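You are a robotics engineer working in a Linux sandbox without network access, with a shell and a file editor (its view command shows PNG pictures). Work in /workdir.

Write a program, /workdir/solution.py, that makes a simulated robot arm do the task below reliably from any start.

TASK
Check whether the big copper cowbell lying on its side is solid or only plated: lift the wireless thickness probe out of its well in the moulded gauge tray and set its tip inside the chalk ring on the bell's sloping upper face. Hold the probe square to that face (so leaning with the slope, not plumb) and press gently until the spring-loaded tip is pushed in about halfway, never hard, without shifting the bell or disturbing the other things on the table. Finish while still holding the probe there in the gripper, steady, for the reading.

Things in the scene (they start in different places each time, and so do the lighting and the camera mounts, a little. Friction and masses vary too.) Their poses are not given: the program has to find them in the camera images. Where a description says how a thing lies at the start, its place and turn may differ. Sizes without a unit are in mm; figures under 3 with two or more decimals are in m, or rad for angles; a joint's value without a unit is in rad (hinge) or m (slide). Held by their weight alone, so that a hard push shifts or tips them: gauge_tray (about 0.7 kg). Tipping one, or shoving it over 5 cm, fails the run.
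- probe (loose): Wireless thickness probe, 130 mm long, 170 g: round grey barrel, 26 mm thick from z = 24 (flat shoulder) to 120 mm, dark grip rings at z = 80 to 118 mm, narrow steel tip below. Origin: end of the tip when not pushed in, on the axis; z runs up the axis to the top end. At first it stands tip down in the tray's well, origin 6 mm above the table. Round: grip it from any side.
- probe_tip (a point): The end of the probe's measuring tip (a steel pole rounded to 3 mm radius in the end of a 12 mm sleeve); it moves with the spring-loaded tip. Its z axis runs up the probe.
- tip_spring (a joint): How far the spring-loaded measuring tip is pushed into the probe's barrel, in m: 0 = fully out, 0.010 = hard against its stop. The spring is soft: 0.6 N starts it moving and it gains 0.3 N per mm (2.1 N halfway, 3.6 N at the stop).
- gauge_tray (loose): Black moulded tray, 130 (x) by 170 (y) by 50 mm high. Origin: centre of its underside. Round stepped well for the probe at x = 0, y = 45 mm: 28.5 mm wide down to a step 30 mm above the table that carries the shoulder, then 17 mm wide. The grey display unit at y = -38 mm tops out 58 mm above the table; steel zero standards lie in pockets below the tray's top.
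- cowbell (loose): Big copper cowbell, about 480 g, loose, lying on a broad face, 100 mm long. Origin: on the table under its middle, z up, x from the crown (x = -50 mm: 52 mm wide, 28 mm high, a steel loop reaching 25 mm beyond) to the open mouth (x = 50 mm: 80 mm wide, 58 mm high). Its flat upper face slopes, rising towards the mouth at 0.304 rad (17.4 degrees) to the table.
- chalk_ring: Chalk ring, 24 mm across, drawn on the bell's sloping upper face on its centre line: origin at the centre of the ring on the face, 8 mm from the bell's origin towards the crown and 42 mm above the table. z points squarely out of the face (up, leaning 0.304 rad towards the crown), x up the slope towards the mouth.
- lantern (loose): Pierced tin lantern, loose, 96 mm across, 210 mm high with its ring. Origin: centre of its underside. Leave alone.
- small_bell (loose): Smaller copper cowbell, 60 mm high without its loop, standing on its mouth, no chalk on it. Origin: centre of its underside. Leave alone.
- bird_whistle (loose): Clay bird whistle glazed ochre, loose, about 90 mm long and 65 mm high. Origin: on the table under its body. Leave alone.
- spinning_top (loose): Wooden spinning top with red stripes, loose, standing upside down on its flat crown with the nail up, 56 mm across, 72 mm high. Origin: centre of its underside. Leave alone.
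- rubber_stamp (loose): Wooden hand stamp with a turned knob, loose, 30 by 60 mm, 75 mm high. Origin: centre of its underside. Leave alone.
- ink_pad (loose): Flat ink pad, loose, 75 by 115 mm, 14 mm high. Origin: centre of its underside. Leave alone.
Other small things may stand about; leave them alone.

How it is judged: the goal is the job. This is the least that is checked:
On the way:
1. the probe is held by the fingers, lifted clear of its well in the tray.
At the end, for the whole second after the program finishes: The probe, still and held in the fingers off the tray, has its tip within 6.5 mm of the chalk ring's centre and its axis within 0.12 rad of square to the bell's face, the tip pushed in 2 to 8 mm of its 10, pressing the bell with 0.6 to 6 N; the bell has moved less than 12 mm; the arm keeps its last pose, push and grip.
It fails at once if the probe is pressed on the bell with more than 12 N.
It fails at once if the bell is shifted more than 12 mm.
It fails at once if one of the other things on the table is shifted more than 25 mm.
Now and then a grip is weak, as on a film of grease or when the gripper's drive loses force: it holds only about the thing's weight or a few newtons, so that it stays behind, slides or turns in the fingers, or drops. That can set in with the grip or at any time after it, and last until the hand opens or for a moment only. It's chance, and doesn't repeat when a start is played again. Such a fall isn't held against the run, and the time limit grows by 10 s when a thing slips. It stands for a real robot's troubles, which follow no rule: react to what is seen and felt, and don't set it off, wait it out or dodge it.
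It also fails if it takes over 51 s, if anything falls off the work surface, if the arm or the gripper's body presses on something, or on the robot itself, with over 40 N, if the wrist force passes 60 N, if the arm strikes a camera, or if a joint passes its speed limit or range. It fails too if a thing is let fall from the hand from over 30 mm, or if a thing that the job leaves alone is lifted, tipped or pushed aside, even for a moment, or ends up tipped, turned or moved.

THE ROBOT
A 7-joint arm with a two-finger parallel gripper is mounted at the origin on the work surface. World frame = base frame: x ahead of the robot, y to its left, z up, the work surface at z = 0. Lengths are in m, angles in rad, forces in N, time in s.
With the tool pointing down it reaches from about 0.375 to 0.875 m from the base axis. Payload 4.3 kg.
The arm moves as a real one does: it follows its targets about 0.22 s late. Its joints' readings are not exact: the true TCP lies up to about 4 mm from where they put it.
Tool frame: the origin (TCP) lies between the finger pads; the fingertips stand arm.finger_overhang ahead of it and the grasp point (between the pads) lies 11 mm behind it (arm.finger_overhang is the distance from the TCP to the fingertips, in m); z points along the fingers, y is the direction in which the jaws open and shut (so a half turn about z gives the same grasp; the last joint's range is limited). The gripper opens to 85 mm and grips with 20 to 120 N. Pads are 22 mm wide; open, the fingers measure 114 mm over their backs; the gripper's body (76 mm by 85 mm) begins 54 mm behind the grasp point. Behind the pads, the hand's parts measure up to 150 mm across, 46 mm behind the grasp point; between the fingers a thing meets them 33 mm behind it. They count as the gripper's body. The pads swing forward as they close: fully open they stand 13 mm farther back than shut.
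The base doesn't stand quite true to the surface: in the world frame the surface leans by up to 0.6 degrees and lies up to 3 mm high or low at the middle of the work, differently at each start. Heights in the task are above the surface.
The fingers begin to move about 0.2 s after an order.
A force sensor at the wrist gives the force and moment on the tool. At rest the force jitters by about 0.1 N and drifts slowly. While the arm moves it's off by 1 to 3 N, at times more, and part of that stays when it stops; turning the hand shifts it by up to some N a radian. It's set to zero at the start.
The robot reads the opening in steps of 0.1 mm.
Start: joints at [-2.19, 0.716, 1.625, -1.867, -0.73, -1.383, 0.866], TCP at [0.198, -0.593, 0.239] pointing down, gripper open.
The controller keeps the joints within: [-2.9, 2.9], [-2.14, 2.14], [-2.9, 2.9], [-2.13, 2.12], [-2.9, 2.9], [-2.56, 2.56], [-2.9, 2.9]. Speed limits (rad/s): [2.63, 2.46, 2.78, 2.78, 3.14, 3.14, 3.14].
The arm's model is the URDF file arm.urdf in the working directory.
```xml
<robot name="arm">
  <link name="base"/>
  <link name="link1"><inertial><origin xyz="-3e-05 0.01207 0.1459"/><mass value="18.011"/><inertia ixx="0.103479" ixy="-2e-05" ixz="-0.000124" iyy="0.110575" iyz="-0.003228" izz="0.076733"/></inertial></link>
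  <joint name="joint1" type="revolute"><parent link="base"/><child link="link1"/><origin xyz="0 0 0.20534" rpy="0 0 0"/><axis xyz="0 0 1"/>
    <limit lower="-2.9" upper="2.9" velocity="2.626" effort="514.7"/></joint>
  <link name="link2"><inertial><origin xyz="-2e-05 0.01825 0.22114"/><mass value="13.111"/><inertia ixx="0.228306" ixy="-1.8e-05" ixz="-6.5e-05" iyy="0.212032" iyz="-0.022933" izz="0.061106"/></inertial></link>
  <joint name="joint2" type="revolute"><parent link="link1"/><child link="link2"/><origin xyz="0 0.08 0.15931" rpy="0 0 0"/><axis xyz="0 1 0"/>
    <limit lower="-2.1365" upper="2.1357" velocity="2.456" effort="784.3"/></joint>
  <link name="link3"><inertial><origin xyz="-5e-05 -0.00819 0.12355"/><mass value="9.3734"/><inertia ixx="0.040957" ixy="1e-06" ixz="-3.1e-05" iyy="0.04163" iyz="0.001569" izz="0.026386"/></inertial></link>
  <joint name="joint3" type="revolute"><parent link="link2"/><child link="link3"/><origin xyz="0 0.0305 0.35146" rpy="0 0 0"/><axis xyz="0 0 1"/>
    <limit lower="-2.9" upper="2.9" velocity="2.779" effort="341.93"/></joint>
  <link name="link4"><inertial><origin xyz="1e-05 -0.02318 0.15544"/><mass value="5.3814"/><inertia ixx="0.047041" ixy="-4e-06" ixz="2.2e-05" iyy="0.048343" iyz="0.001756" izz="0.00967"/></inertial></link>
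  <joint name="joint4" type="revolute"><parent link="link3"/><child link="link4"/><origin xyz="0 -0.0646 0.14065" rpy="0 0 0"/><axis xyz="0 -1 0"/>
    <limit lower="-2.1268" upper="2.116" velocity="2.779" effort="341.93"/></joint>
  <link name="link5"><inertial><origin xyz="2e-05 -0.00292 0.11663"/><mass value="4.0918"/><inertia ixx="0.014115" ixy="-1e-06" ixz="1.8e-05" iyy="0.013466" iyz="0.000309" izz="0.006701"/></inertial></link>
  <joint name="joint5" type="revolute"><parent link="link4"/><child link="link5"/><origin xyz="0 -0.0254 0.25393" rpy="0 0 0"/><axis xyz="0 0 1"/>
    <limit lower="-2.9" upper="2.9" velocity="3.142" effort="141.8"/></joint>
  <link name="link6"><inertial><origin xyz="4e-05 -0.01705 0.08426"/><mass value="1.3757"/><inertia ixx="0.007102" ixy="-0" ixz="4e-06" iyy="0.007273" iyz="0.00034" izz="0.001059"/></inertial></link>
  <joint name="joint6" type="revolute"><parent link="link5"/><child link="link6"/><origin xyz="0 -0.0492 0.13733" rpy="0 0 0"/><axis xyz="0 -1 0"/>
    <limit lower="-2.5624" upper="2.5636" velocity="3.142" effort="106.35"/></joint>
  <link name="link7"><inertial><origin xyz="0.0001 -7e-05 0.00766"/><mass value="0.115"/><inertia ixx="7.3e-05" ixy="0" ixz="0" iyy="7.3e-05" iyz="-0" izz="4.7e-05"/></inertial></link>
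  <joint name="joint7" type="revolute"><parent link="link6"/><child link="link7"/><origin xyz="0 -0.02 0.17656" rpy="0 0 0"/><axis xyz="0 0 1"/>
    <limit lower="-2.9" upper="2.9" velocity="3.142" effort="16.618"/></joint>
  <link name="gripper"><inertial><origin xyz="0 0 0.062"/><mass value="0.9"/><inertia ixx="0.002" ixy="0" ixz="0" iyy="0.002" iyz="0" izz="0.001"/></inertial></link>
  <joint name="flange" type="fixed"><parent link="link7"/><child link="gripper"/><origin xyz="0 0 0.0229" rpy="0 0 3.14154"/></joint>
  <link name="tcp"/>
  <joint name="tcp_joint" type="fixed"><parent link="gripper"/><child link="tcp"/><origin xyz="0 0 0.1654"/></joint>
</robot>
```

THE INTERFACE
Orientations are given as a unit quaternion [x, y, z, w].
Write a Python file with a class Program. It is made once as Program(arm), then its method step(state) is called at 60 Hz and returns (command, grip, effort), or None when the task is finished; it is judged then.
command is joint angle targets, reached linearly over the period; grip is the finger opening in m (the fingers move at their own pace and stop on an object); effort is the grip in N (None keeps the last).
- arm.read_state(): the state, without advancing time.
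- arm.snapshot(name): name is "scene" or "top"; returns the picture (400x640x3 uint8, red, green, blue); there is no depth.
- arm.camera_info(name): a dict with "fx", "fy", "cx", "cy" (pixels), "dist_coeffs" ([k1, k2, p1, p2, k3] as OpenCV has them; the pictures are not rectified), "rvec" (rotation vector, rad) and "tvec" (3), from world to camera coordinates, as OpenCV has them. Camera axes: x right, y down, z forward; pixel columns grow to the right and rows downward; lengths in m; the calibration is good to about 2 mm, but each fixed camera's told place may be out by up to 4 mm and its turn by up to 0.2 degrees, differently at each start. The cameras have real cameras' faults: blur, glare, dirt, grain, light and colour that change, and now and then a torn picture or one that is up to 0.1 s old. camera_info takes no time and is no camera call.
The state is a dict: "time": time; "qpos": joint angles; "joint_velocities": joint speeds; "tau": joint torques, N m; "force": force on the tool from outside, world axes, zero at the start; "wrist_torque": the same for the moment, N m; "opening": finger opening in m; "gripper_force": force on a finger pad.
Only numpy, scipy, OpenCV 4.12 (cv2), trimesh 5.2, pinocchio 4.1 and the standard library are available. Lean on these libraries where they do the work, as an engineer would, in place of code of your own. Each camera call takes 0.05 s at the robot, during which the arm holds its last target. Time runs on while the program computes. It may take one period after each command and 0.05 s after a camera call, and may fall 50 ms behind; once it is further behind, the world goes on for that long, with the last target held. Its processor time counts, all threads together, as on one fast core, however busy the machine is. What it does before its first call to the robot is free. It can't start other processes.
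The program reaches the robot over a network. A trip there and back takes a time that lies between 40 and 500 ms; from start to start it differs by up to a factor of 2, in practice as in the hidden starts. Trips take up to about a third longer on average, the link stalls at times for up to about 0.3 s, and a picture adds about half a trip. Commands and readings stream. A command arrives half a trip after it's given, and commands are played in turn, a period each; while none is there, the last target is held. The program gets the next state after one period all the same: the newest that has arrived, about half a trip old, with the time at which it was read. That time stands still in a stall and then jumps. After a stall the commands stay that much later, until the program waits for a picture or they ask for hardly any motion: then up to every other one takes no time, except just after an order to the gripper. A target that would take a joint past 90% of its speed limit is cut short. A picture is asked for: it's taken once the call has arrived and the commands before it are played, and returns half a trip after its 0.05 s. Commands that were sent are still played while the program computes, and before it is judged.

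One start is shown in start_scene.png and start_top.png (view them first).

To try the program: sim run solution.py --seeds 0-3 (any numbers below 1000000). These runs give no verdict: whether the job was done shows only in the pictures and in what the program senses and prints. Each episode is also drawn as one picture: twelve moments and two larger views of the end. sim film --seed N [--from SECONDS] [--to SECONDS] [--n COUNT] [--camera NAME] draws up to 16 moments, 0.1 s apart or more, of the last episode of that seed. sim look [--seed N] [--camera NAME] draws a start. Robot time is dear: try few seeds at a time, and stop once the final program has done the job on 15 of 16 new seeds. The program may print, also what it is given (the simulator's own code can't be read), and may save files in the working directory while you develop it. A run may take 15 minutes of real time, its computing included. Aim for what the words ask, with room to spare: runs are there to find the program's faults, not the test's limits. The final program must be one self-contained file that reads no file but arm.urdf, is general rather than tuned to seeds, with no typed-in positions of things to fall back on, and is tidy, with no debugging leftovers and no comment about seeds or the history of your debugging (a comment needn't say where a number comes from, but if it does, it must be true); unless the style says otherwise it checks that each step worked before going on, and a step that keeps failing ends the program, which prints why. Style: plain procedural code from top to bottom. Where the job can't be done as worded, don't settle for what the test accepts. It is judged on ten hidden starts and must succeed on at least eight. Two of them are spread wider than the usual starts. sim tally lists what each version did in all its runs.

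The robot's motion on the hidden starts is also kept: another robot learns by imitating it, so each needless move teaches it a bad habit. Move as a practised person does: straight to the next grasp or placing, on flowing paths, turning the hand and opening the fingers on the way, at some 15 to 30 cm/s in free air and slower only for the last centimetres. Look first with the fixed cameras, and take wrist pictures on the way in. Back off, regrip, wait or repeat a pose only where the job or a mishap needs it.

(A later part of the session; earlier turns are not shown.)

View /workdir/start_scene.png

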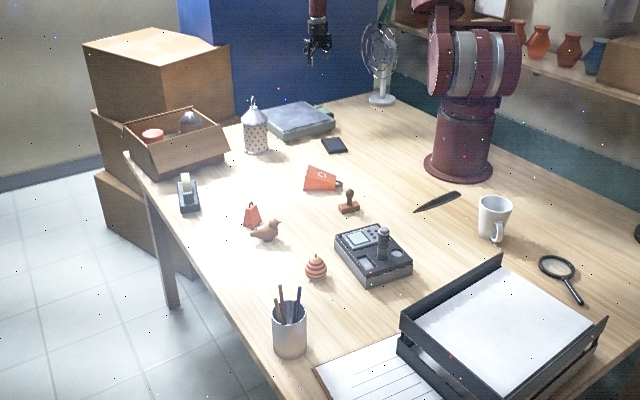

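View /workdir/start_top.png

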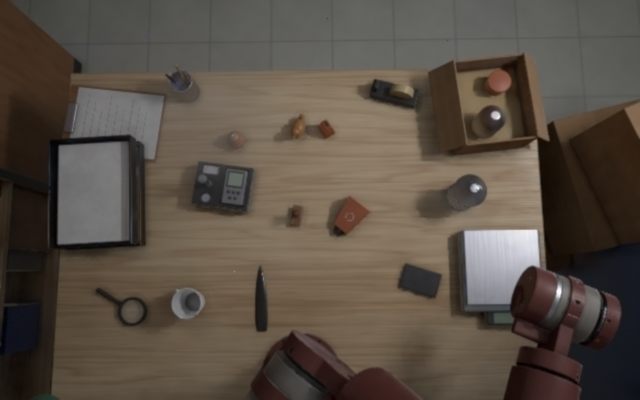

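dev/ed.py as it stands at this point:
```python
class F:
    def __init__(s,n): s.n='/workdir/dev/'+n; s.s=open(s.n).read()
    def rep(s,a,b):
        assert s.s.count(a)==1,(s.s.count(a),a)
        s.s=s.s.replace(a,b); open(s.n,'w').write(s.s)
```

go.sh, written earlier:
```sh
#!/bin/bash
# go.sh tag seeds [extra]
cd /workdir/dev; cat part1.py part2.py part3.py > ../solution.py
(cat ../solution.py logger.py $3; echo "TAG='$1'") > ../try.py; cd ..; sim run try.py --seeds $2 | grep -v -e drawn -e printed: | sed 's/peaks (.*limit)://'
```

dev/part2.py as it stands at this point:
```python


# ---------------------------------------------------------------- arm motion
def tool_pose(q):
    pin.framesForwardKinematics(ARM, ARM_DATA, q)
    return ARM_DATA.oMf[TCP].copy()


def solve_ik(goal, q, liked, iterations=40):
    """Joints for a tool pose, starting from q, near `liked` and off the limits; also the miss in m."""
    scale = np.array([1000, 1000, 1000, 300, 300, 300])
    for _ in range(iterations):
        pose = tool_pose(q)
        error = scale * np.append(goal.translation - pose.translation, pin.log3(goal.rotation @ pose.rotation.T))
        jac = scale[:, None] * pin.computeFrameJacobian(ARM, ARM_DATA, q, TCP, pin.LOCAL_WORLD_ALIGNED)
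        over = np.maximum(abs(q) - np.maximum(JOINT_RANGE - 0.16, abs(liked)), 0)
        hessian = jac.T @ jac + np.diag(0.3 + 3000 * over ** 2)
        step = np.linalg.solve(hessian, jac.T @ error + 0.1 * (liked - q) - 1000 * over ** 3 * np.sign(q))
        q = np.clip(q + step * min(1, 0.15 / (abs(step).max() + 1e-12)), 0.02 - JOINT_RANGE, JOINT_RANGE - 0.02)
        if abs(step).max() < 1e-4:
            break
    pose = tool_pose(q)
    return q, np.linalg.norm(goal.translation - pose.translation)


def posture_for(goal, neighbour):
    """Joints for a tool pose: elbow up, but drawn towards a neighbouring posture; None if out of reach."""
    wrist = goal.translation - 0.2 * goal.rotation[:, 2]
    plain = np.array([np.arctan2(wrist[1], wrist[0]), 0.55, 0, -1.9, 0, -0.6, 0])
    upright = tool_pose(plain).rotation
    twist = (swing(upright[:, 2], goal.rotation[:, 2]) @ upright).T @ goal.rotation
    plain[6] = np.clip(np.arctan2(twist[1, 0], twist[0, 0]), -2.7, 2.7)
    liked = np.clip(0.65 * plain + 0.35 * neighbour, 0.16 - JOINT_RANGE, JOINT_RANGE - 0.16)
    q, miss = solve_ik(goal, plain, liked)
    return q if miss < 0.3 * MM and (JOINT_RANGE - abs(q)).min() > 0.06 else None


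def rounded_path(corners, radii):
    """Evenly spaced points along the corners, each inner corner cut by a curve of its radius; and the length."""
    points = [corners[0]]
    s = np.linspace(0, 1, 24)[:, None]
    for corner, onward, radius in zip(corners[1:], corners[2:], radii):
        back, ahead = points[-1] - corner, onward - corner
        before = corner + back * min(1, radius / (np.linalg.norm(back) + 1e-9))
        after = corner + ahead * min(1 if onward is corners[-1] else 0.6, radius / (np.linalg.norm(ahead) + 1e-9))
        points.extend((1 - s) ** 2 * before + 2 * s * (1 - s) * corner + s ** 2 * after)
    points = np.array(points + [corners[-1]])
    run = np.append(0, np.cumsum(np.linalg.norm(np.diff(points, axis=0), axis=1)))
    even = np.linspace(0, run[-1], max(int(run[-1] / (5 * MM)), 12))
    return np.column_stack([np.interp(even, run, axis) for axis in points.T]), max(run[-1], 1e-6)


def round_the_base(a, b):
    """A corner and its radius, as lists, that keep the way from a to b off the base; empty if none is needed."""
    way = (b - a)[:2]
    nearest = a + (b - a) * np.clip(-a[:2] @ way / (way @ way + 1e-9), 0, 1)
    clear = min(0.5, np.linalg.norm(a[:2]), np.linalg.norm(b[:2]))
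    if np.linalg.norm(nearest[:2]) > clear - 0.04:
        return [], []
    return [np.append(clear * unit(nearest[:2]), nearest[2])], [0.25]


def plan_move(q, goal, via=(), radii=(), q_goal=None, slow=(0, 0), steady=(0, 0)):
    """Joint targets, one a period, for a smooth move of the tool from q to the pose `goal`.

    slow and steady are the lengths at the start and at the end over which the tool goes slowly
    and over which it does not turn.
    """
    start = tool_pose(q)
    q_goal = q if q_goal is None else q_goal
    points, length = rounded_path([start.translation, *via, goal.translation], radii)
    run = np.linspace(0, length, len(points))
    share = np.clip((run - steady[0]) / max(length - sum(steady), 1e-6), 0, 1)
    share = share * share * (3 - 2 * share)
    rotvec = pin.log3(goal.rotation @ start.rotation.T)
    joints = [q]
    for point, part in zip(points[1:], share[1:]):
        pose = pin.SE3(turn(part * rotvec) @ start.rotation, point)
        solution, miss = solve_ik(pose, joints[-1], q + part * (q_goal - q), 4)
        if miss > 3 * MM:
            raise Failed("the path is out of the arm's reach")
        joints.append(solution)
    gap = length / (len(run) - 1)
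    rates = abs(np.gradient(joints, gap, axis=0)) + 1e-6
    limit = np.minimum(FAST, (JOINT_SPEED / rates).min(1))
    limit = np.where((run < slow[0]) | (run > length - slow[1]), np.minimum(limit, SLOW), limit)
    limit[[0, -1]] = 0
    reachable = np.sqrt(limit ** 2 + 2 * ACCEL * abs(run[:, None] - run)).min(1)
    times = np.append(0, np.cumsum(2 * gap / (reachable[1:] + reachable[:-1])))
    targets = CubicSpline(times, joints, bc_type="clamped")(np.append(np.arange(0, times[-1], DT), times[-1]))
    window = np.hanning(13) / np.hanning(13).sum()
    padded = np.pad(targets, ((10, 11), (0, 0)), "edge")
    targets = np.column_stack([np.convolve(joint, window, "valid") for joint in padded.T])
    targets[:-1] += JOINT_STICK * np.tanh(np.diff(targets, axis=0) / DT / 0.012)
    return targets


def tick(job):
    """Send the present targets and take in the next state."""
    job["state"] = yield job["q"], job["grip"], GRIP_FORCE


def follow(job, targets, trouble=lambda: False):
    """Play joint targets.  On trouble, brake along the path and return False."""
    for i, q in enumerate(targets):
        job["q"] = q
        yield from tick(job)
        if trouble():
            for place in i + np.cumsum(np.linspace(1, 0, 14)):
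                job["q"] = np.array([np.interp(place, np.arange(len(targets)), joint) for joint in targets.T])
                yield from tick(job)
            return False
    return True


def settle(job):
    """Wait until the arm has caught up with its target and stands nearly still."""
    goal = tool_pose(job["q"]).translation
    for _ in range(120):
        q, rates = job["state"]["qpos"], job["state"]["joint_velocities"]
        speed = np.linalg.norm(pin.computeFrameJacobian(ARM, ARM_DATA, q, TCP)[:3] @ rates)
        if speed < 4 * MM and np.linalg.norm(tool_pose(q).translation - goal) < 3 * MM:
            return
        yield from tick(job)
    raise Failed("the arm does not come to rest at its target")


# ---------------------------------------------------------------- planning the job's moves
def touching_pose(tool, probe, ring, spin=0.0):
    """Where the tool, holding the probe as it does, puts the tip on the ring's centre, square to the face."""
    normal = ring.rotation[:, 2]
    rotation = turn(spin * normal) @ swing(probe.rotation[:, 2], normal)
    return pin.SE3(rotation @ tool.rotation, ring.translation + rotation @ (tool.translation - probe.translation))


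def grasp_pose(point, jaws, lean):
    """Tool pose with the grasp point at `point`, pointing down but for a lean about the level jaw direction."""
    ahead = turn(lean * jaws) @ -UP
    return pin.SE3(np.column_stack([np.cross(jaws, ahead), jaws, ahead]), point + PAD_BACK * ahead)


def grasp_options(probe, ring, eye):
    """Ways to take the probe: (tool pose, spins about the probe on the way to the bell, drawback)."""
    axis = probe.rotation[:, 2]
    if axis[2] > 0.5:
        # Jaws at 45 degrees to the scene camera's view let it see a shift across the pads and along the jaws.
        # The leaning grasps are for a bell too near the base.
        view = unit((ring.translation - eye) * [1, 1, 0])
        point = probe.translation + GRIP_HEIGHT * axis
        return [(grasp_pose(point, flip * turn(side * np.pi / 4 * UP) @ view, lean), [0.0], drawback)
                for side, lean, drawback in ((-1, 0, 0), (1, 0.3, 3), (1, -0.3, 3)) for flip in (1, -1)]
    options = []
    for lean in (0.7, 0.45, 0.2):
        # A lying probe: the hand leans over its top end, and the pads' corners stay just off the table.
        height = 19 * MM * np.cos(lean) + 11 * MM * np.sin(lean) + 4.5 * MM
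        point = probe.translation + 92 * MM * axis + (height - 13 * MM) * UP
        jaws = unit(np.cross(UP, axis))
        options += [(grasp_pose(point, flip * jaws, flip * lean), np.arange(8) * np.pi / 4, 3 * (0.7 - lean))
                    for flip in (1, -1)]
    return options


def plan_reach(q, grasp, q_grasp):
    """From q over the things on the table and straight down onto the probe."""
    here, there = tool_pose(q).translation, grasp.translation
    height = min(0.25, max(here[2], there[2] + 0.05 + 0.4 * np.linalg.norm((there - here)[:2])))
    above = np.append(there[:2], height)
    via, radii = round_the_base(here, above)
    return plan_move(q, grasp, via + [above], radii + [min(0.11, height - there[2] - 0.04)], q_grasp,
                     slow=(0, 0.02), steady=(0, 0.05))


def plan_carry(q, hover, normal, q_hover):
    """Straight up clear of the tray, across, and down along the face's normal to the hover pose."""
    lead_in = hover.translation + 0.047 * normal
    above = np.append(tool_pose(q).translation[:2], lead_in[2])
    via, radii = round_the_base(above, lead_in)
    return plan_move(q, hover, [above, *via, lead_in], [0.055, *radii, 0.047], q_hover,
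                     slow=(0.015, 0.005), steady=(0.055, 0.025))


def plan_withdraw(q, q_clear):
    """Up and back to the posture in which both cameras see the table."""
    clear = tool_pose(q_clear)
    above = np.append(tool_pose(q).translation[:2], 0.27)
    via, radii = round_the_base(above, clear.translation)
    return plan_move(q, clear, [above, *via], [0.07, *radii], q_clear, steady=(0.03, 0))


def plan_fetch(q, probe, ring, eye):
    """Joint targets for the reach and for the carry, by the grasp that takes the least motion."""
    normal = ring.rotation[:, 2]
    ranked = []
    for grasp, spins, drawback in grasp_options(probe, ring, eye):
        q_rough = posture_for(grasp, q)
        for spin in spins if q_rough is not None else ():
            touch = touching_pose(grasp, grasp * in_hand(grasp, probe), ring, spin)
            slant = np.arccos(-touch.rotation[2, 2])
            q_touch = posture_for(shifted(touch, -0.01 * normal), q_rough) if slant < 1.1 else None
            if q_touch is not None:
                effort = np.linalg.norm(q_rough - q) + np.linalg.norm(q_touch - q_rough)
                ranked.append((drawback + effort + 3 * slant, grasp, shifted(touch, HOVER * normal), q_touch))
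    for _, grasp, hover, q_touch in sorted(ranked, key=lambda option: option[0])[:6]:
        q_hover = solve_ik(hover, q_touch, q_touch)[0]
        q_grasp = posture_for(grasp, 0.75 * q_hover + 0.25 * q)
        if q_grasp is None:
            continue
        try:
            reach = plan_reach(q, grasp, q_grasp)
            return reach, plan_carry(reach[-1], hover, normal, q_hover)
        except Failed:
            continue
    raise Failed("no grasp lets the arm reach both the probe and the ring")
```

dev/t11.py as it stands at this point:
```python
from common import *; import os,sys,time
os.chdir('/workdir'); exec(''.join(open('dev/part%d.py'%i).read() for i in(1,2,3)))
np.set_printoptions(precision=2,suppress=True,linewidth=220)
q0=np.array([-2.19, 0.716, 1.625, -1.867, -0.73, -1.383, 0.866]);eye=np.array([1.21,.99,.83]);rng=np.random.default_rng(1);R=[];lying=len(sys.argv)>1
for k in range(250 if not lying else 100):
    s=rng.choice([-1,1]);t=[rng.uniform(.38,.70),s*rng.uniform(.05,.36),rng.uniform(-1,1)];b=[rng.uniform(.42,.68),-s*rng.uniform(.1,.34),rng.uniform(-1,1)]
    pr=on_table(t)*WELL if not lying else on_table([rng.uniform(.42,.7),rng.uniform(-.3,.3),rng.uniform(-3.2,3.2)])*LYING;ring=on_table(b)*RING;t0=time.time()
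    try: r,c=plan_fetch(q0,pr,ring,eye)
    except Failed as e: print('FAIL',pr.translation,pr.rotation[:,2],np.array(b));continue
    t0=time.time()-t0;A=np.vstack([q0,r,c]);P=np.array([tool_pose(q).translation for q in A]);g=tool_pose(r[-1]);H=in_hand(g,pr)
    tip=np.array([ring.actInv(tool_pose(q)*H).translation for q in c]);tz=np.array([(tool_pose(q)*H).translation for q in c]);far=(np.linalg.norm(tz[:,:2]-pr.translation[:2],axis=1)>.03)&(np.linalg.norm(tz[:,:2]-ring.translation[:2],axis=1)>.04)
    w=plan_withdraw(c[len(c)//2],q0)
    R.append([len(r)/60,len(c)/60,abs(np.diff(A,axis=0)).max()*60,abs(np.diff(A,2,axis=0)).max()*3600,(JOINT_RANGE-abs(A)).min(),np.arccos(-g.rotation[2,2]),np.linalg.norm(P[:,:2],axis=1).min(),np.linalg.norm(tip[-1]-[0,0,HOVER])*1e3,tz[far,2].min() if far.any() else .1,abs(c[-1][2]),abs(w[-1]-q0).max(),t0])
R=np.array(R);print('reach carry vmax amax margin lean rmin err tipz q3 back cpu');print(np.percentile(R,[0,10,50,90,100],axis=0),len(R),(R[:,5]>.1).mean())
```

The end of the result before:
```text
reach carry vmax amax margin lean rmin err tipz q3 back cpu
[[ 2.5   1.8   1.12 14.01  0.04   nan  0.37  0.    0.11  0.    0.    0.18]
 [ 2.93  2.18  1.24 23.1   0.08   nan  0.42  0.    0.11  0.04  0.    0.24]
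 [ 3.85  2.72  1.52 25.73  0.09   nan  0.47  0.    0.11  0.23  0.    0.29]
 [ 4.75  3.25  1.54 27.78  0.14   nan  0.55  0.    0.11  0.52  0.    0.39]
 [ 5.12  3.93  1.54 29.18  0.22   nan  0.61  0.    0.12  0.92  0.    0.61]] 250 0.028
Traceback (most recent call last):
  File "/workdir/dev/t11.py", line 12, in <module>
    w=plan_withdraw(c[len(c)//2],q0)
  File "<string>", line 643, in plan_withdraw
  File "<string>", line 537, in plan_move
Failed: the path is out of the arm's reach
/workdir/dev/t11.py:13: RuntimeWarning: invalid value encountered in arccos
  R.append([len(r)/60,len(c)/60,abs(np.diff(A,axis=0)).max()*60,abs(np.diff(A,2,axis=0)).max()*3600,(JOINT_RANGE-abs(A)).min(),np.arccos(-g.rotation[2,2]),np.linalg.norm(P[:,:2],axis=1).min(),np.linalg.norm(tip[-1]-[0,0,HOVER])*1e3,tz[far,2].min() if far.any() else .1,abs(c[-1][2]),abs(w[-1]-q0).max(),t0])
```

```bash
cd /workdir/dev; python - <<'E'
from ed import F
b=F('part2.py')
s=b.s;i=s.index('    window = np.hanning');j=s.index('def tick')
b.rep(s[i:j],'''    targets = smoothed(targets, 11)
    return smoothed(targets + JOINT_STICK * np.tanh(np.gradient(targets, DT, axis=0) / 0.012), 3)


''')
b.rep('def plan_move','''def smoothed(targets, periods):
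    """A moving average of the targets that begins and ends at rest on the same values."""
    window = np.hanning(periods + 2)[1:-1]
    padded = np.pad(targets, ((periods, periods), (0, 0)), "edge")
    return np.column_stack([np.convolve(joint, window / window.sum(), "valid") for joint in padded.T])


def plan_move''')
b.rep('np.arccos(-touch.rotation[2, 2])','np.arccos(min(-touch.rotation[2, 2], 1))')
t=F('t11.py')
t.rep('    w=plan_withdraw(c[len(c)//2],q0)\n','    try: w=plan_withdraw(c[len(c)//2],q0)\n    except Failed: print("wfail",c[len(c)//2]);w=[q0]\n')
t.rep('np.arccos(-g.rotation[2,2])','np.arccos(min(1,-g.rotation[2,2]))')
E
OMP_NUM_THREADS=1 python t11.py > o1 & OMP_NUM_THREADS=1 python t11.py l >o2; wait; cat o1 o2
```

```text
reach carry vmax amax margin lean rmin err tipz q3 back cpu
[[ 2.62  1.92  1.12  8.24  0.04  0.    0.37  0.    0.11  0.    0.    0.18]
 [ 3.05  2.3   1.24  9.28  0.08  0.    0.42  0.    0.11  0.04  0.    0.23]
 [ 3.97  2.83  1.52 11.46  0.09  0.    0.47  0.    0.11  0.23  0.    0.3 ]
 [ 4.87  3.37  1.53 12.55  0.14  0.    0.55  0.    0.11  0.52  0.    0.41]
 [ 5.23  4.05  1.54 13.9   0.22  0.3   0.61  0.    0.12  0.92  0.    0.61]] 250 0.028
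wfail [-0.07  0.54  0.49 -1.89 -0.78 -1.22 -2.42]
FAIL [0.55 0.22 0.01] [-0.94 -0.34  0.  ] [0.59 0.16 0.54]
wfail [ 0.3   0.67  0.81 -1.69 -0.66 -1.54 -1.69]
wfail [-0.02  0.73  0.1  -1.39 -0.39 -1.09 -1.73]
wfail [-0.29  0.5   0.45 -1.98 -0.69 -1.2  -1.75]
FAIL [0.49 0.22 0.01] [-0.94 -0.33  0.  ] [ 0.54  0.31 -0.37]
FAIL [ 0.53 -0.06  0.01] [-0.89 -0.45  0.  ] [ 0.62  0.33 -0.55]
wfail [-0.5   0.64  0.81 -1.64 -0.67 -1.33 -1.82]
wfail [ 0.04  0.73  0.08 -1.51 -0.41 -1.02 -1.56]
wfail [-0.34  0.66  0.78 -1.64 -0.65 -1.49 -2.02]
wfail [ 0.13  0.52 -0.14 -1.89 -0.22 -0.79 -1.83]
reach carry vmax amax margin lean rmin err tipz q3 back cpu
[[ 3.03  1.97  1.14  7.35  0.02  0.2   0.39  0.    0.09  0.01  0.    0.19]
 [ 3.54  2.26  1.53  8.65  0.07  0.2   0.43  0.    0.11  0.05  0.    0.3 ]
 [ 4.08  2.73  1.73 11.51  0.09  0.7   0.48  0.    0.12  0.41  0.    0.4 ]
 [ 4.95  3.3   1.74 14.64  0.14  0.7   0.54  0.    0.12  1.16  0.    0.7 ]
 [ 5.28  4.75  1.88 23.27  0.22  0.7   0.59 16.66  0.13  2.32  0.    0.95]] 97 1.0
```

```bash
cd /workdir/dev; python - <<'E'
from ed import F
b=F('part2.py')
b.rep('''    joints = [q]
    for point, part in zip(points[1:], share[1:]):
        pose = pin.SE3(turn(part * rotvec) @ start.rotation, point)
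        solution, miss = solve_ik(pose, joints[-1], q + part * (q_goal - q), 4)
''','''    # Where the shorter turn would wind the wrist against its limit, the hand turns as the joints do.
    long_way = np.trace((turn(rotvec / 2) @ start.rotation).T @ tool_pose((q + q_goal) / 2).rotation) < 1
    joints = [q]
    for point, part in zip(points[1:], share[1:]):
        liked = q + part * (q_goal - q)
        rotation = tool_pose(liked).rotation if long_way else turn(part * rotvec) @ start.rotation
        solution, miss = solve_ik(pin.SE3(rotation, point), joints[-1], liked, 4)
''')
b.rep('''    pose = tool_pose(q)
    return q, np.linalg.norm(goal.translation - pose.translation)
''','''    left = tool_pose(q).actInv(goal)
    return q, np.linalg.norm(left.translation) + 0.1 * np.linalg.norm(pin.log3(left.rotation))
''')
E
OMP_NUM_THREADS=1 python t11.py > o1 & OMP_NUM_THREADS=1 python t11.py l >o2; wait; cat o1 o2
cat > sab.py <<'E'
import os as _os
_S={'n':0,'t0':None,'mode':None}
_take=take_probe
def take_probe(job,reach):
    r=yield from _take(job,reach)
    _S['n']+=1
    if _S['n']==1: _S['t0']=len(LOG['st'])
    return r
def SABOTAGE(st,c):
    if _S['t0'] is None: return c
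    k=len(LOG['st'])-_S['t0']
    if MODE=='behind' and k<38: return c[0],0.030,c[2]
    if MODE=='drop' and AT<=k<AT+22: return c[0],0.032,c[2]
    return c
E
echo "MODE='behind'" > m1.py; echo "MODE='drop';AT=65" > m2.py
./go.sh s1 40-41 "sab.py m1.py"; ./go.sh s2 42-45 "sab.py m2.py"; ls ../pics
```

```text
reach carry vmax amax margin lean rmin err tipz q3 back cpu
[[ 2.62  1.92  1.09  8.24  0.04  0.    0.37  0.    0.11  0.    0.    0.15]
 [ 3.05  2.3   1.24  9.26  0.08  0.    0.42  0.    0.11  0.04  0.    0.24]
 [ 3.97  2.83  1.52 11.45  0.09  0.    0.47  0.    0.11  0.23  0.    0.3 ]
 [ 4.87  3.37  1.53 12.55  0.14  0.    0.55  0.    0.11  0.52  0.    0.4 ]
 [ 5.23  4.05  1.54 13.9   0.22  0.3   0.61  0.    0.12  0.92  0.    0.45]] 250 0.028
FAIL [0.55 0.22 0.01] [-0.94 -0.34  0.  ] [0.59 0.16 0.54]
FAIL [0.49 0.22 0.01] [-0.94 -0.33  0.  ] [ 0.54  0.31 -0.37]
reach carry vmax amax margin lean rmin err tipz q3 back cpu
[[ 3.03  1.97  1.14  7.35  0.06  0.2   0.39  0.    0.09  0.02  0.    0.19]
 [ 3.55  2.28  1.52  8.29  0.08  0.2   0.43  0.    0.11  0.07  0.    0.29]
 [ 4.07  2.77  1.73 10.74  0.1   0.7   0.48  0.    0.12  0.45  0.    0.39]
 [ 4.91  3.22  1.73 13.49  0.16  0.7   0.54  0.    0.12  0.85  0.    0.49]
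 [ 5.28  3.77  1.75 26.05  0.23  0.7   0.59  0.    0.13  0.99  0.    0.59]] 98 1.0
seed 40: ran (17.02 s, 0.31 s of it while the program computed)
   {'wrist_N': 18.42, 'joint_speed': 0.51}
    the probe is not in the hand: looking for it
    done: the probe is held on the ring, its tip half in
    00989439.pkl
seed 41: ran (19.66 s, 0.38 s of it while the program computed)
   {'wrist_N': 16.44, 'joint_speed': 0.5}
    the probe is not in the hand: looking for it
    done: the probe is held on the ring, its tip half in
    26425485.pkl
2 run
seed 42: stopped at 51.00 s: out of time (51.0 s, 1.24 s of it while the program computed)
   {'wrist_N': 31.5, 'joint_speed': 0.55}
    the probe is not in the hand: looking for it
    the held probe does not show in the picture: going by the grasp and by feel
    the probe is not seated as it should be: backing off to aim again
    the held probe does not show in the picture: going by the grasp and by feel
    the probe is not seated as it should be: backing off to aim again
    the held probe does not show in the picture: going by the grasp and by feel
    the probe is not seated as it should be: backing off to aim again
    the held probe does not show in the picture: going by the grasp and by feel
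    the probe is not seated as it should be: backing off to aim again
    the held probe does not show in the picture: going by the grasp and by feel
seed 43: ran (26.95 s, 0.83 s of it while the program computed)
   {'wrist_N': 18.21, 'joint_speed': 0.55}
    the probe is not in the hand: looking for it
    done: the probe is held on the ring, its tip half in
    12353072.pkl
seed 44: stopped at 51.00 s: out of time (51.0 s, 1.3 s of it while the program computed)
   {'wrist_N': 38.66, 'joint_speed': 0.55}
    the probe is not in the hand: looking for it
    the probe has moved in the fingers
    the probe has moved in the fingers
    the probe is not seated as it should be: backing off to aim again
    the held probe does not show in the picture: going by the grasp and by feel
    the probe is not seated as it should be: backing off to aim again
    the probe has moved in the fingers
seed 45: ran (27.42 s, 1.25 s of it while the program computed)
   {'wrist_N': 38.48, 'joint_speed': 0.55}
    the probe is not in the hand: looking for it
    done: the probe is held on the ring, its tip half in
    83764488.pkl
4 run
a.png
b.png
c.png
d.png
film_16_0.png
film_16_1.png
film_16_2.png
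film_16_3.png
film_22_0.png
film_22_1.png
film_22_2.png
film_22_3.png
film_22_4.png
film_22_5.png
film_34_20.png
film_34_21.png
film_34_22.png
film_34_23.png
film_34_24.png
film_34_25.png
film_34_26.png
film_34_27.png
film_34_28.png
film_34_29.png
film_34_30.png
film_34_31.png
film_36_40.png
film_36_41.png
film_40_42.png
film_40_43.png
film_40_44.png
film_40_45.png
look_1.png
look_2.png
```

View /workdir/pics/film_40_42.png

View /workdir/pics/film_40_44.png

View /workdir/pics/film_40_45.png

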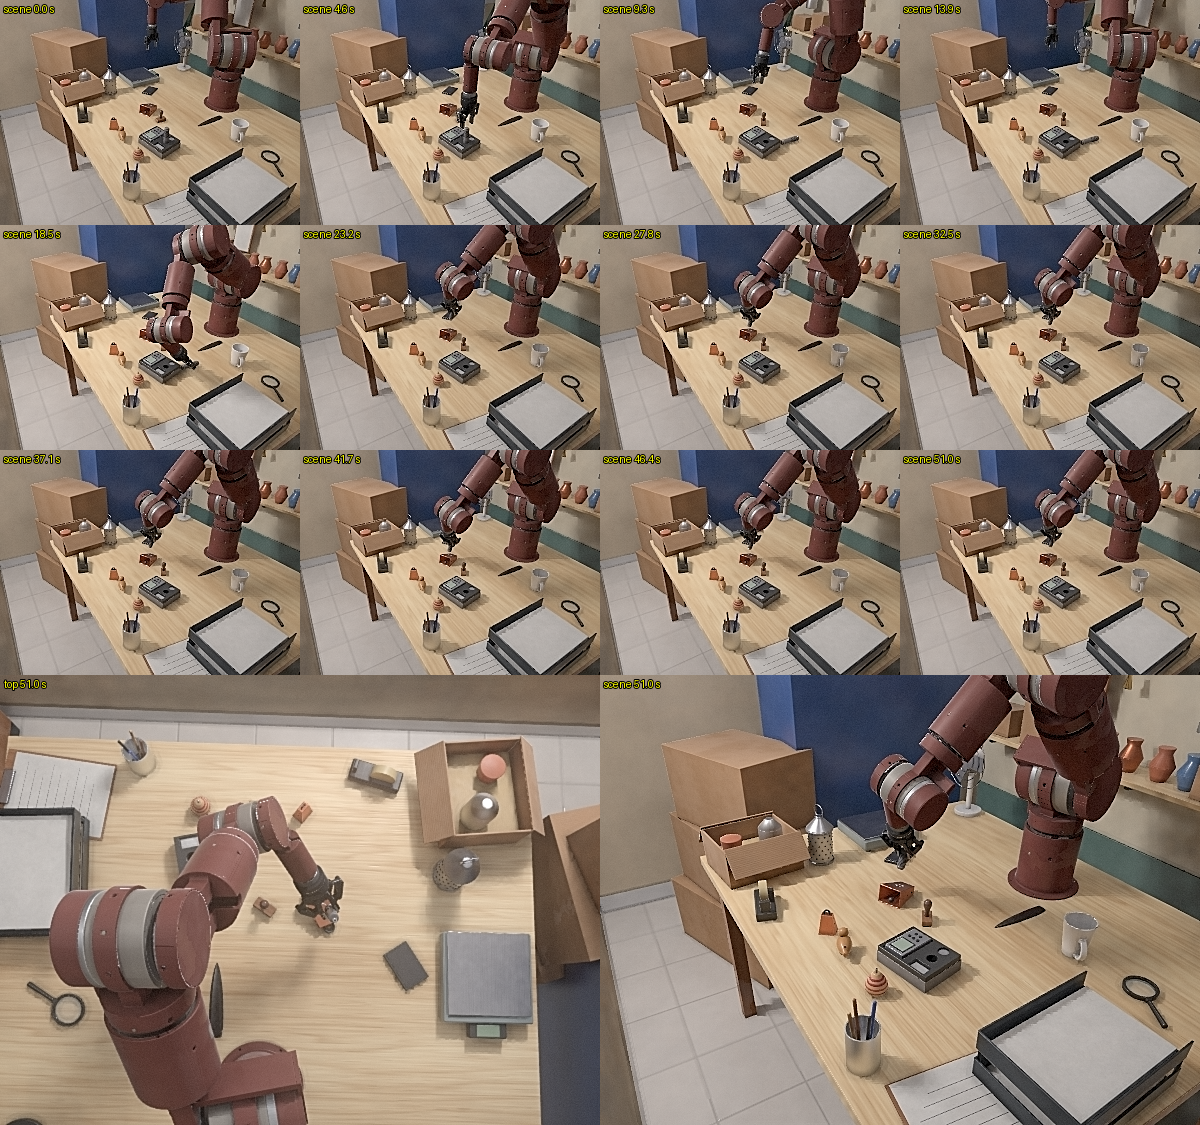

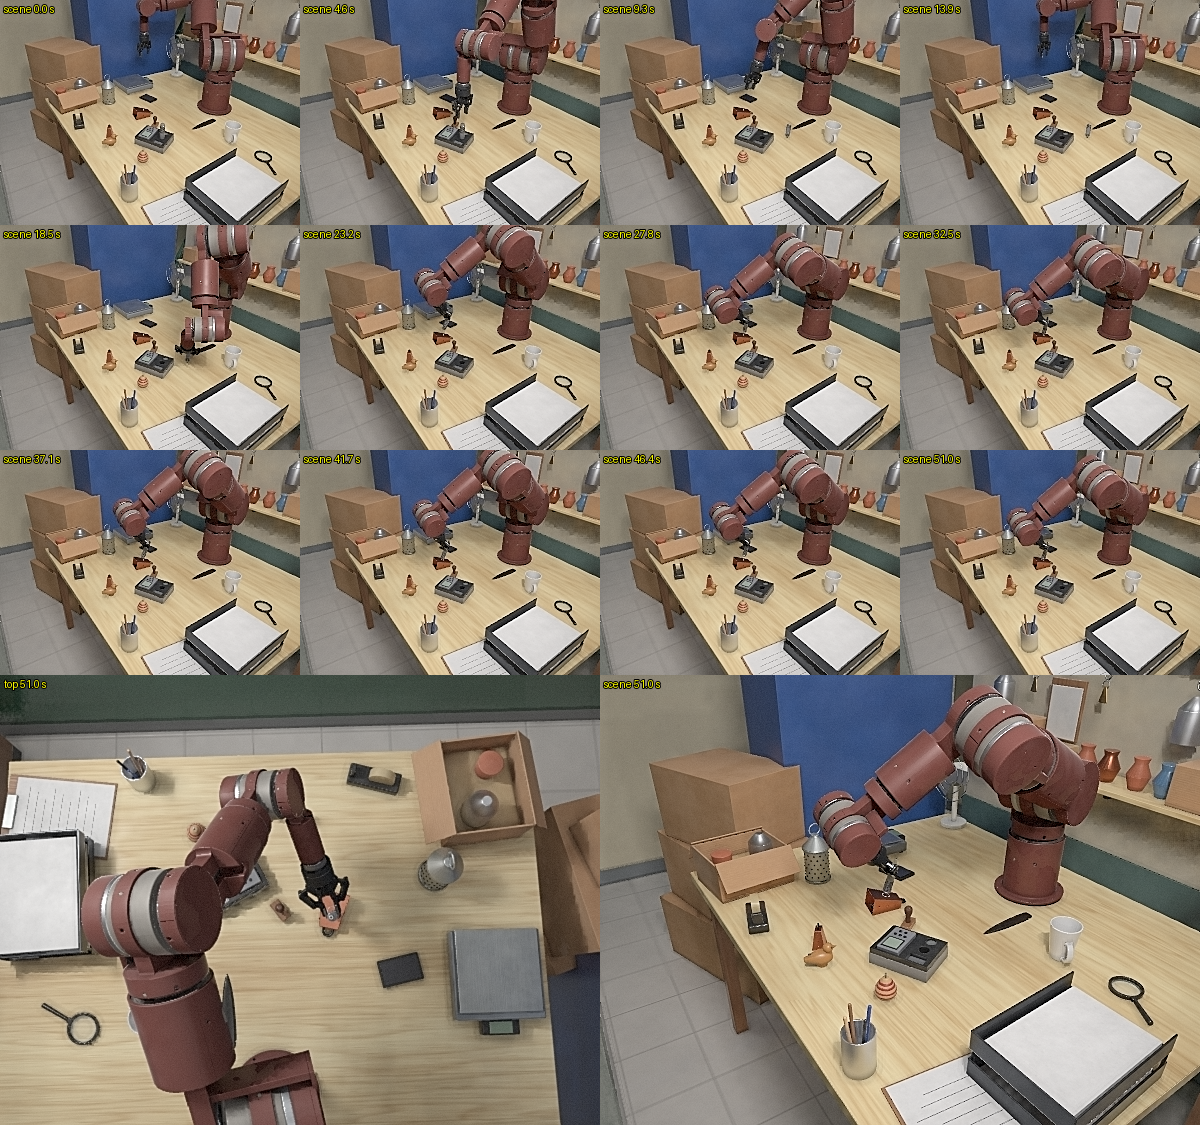

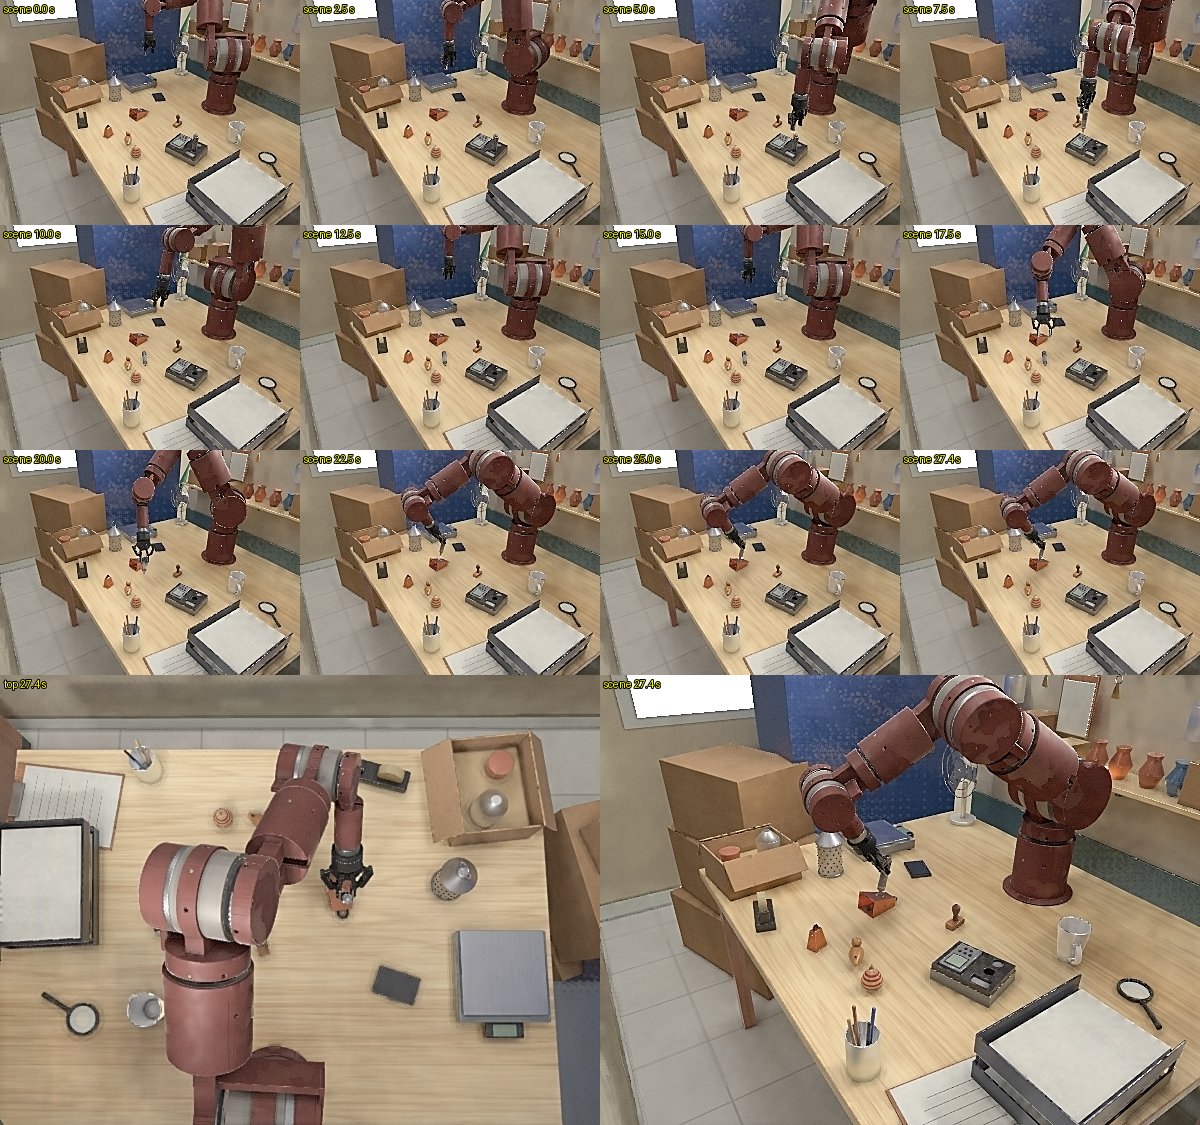

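```bash
cd /workdir; sim film --seed 42 --from 17.5 --to 24 --n 6; sim film --seed 44 --from 17.5 --to 27 --n 6; python - <<'E'
import cv2,numpy as np
o=[]
for s in(42,44):
    a=cv2.imread('pics/film_40_%d.png'%s)
    o.append(np.hstack([cv2.resize(x,None,fx=5,fy=5,interpolation=cv2.INTER_CUBIC) for x in(a[810:940,830:960],a[830:960,260:390])]))
cv2.imwrite('pics/a.png',np.vstack(o))
E
```

View /workdir/pics/a.png

```text
picture: /workdir/pics/part_0_42.png
picture: /workdir/pics/part_1_44.png
```

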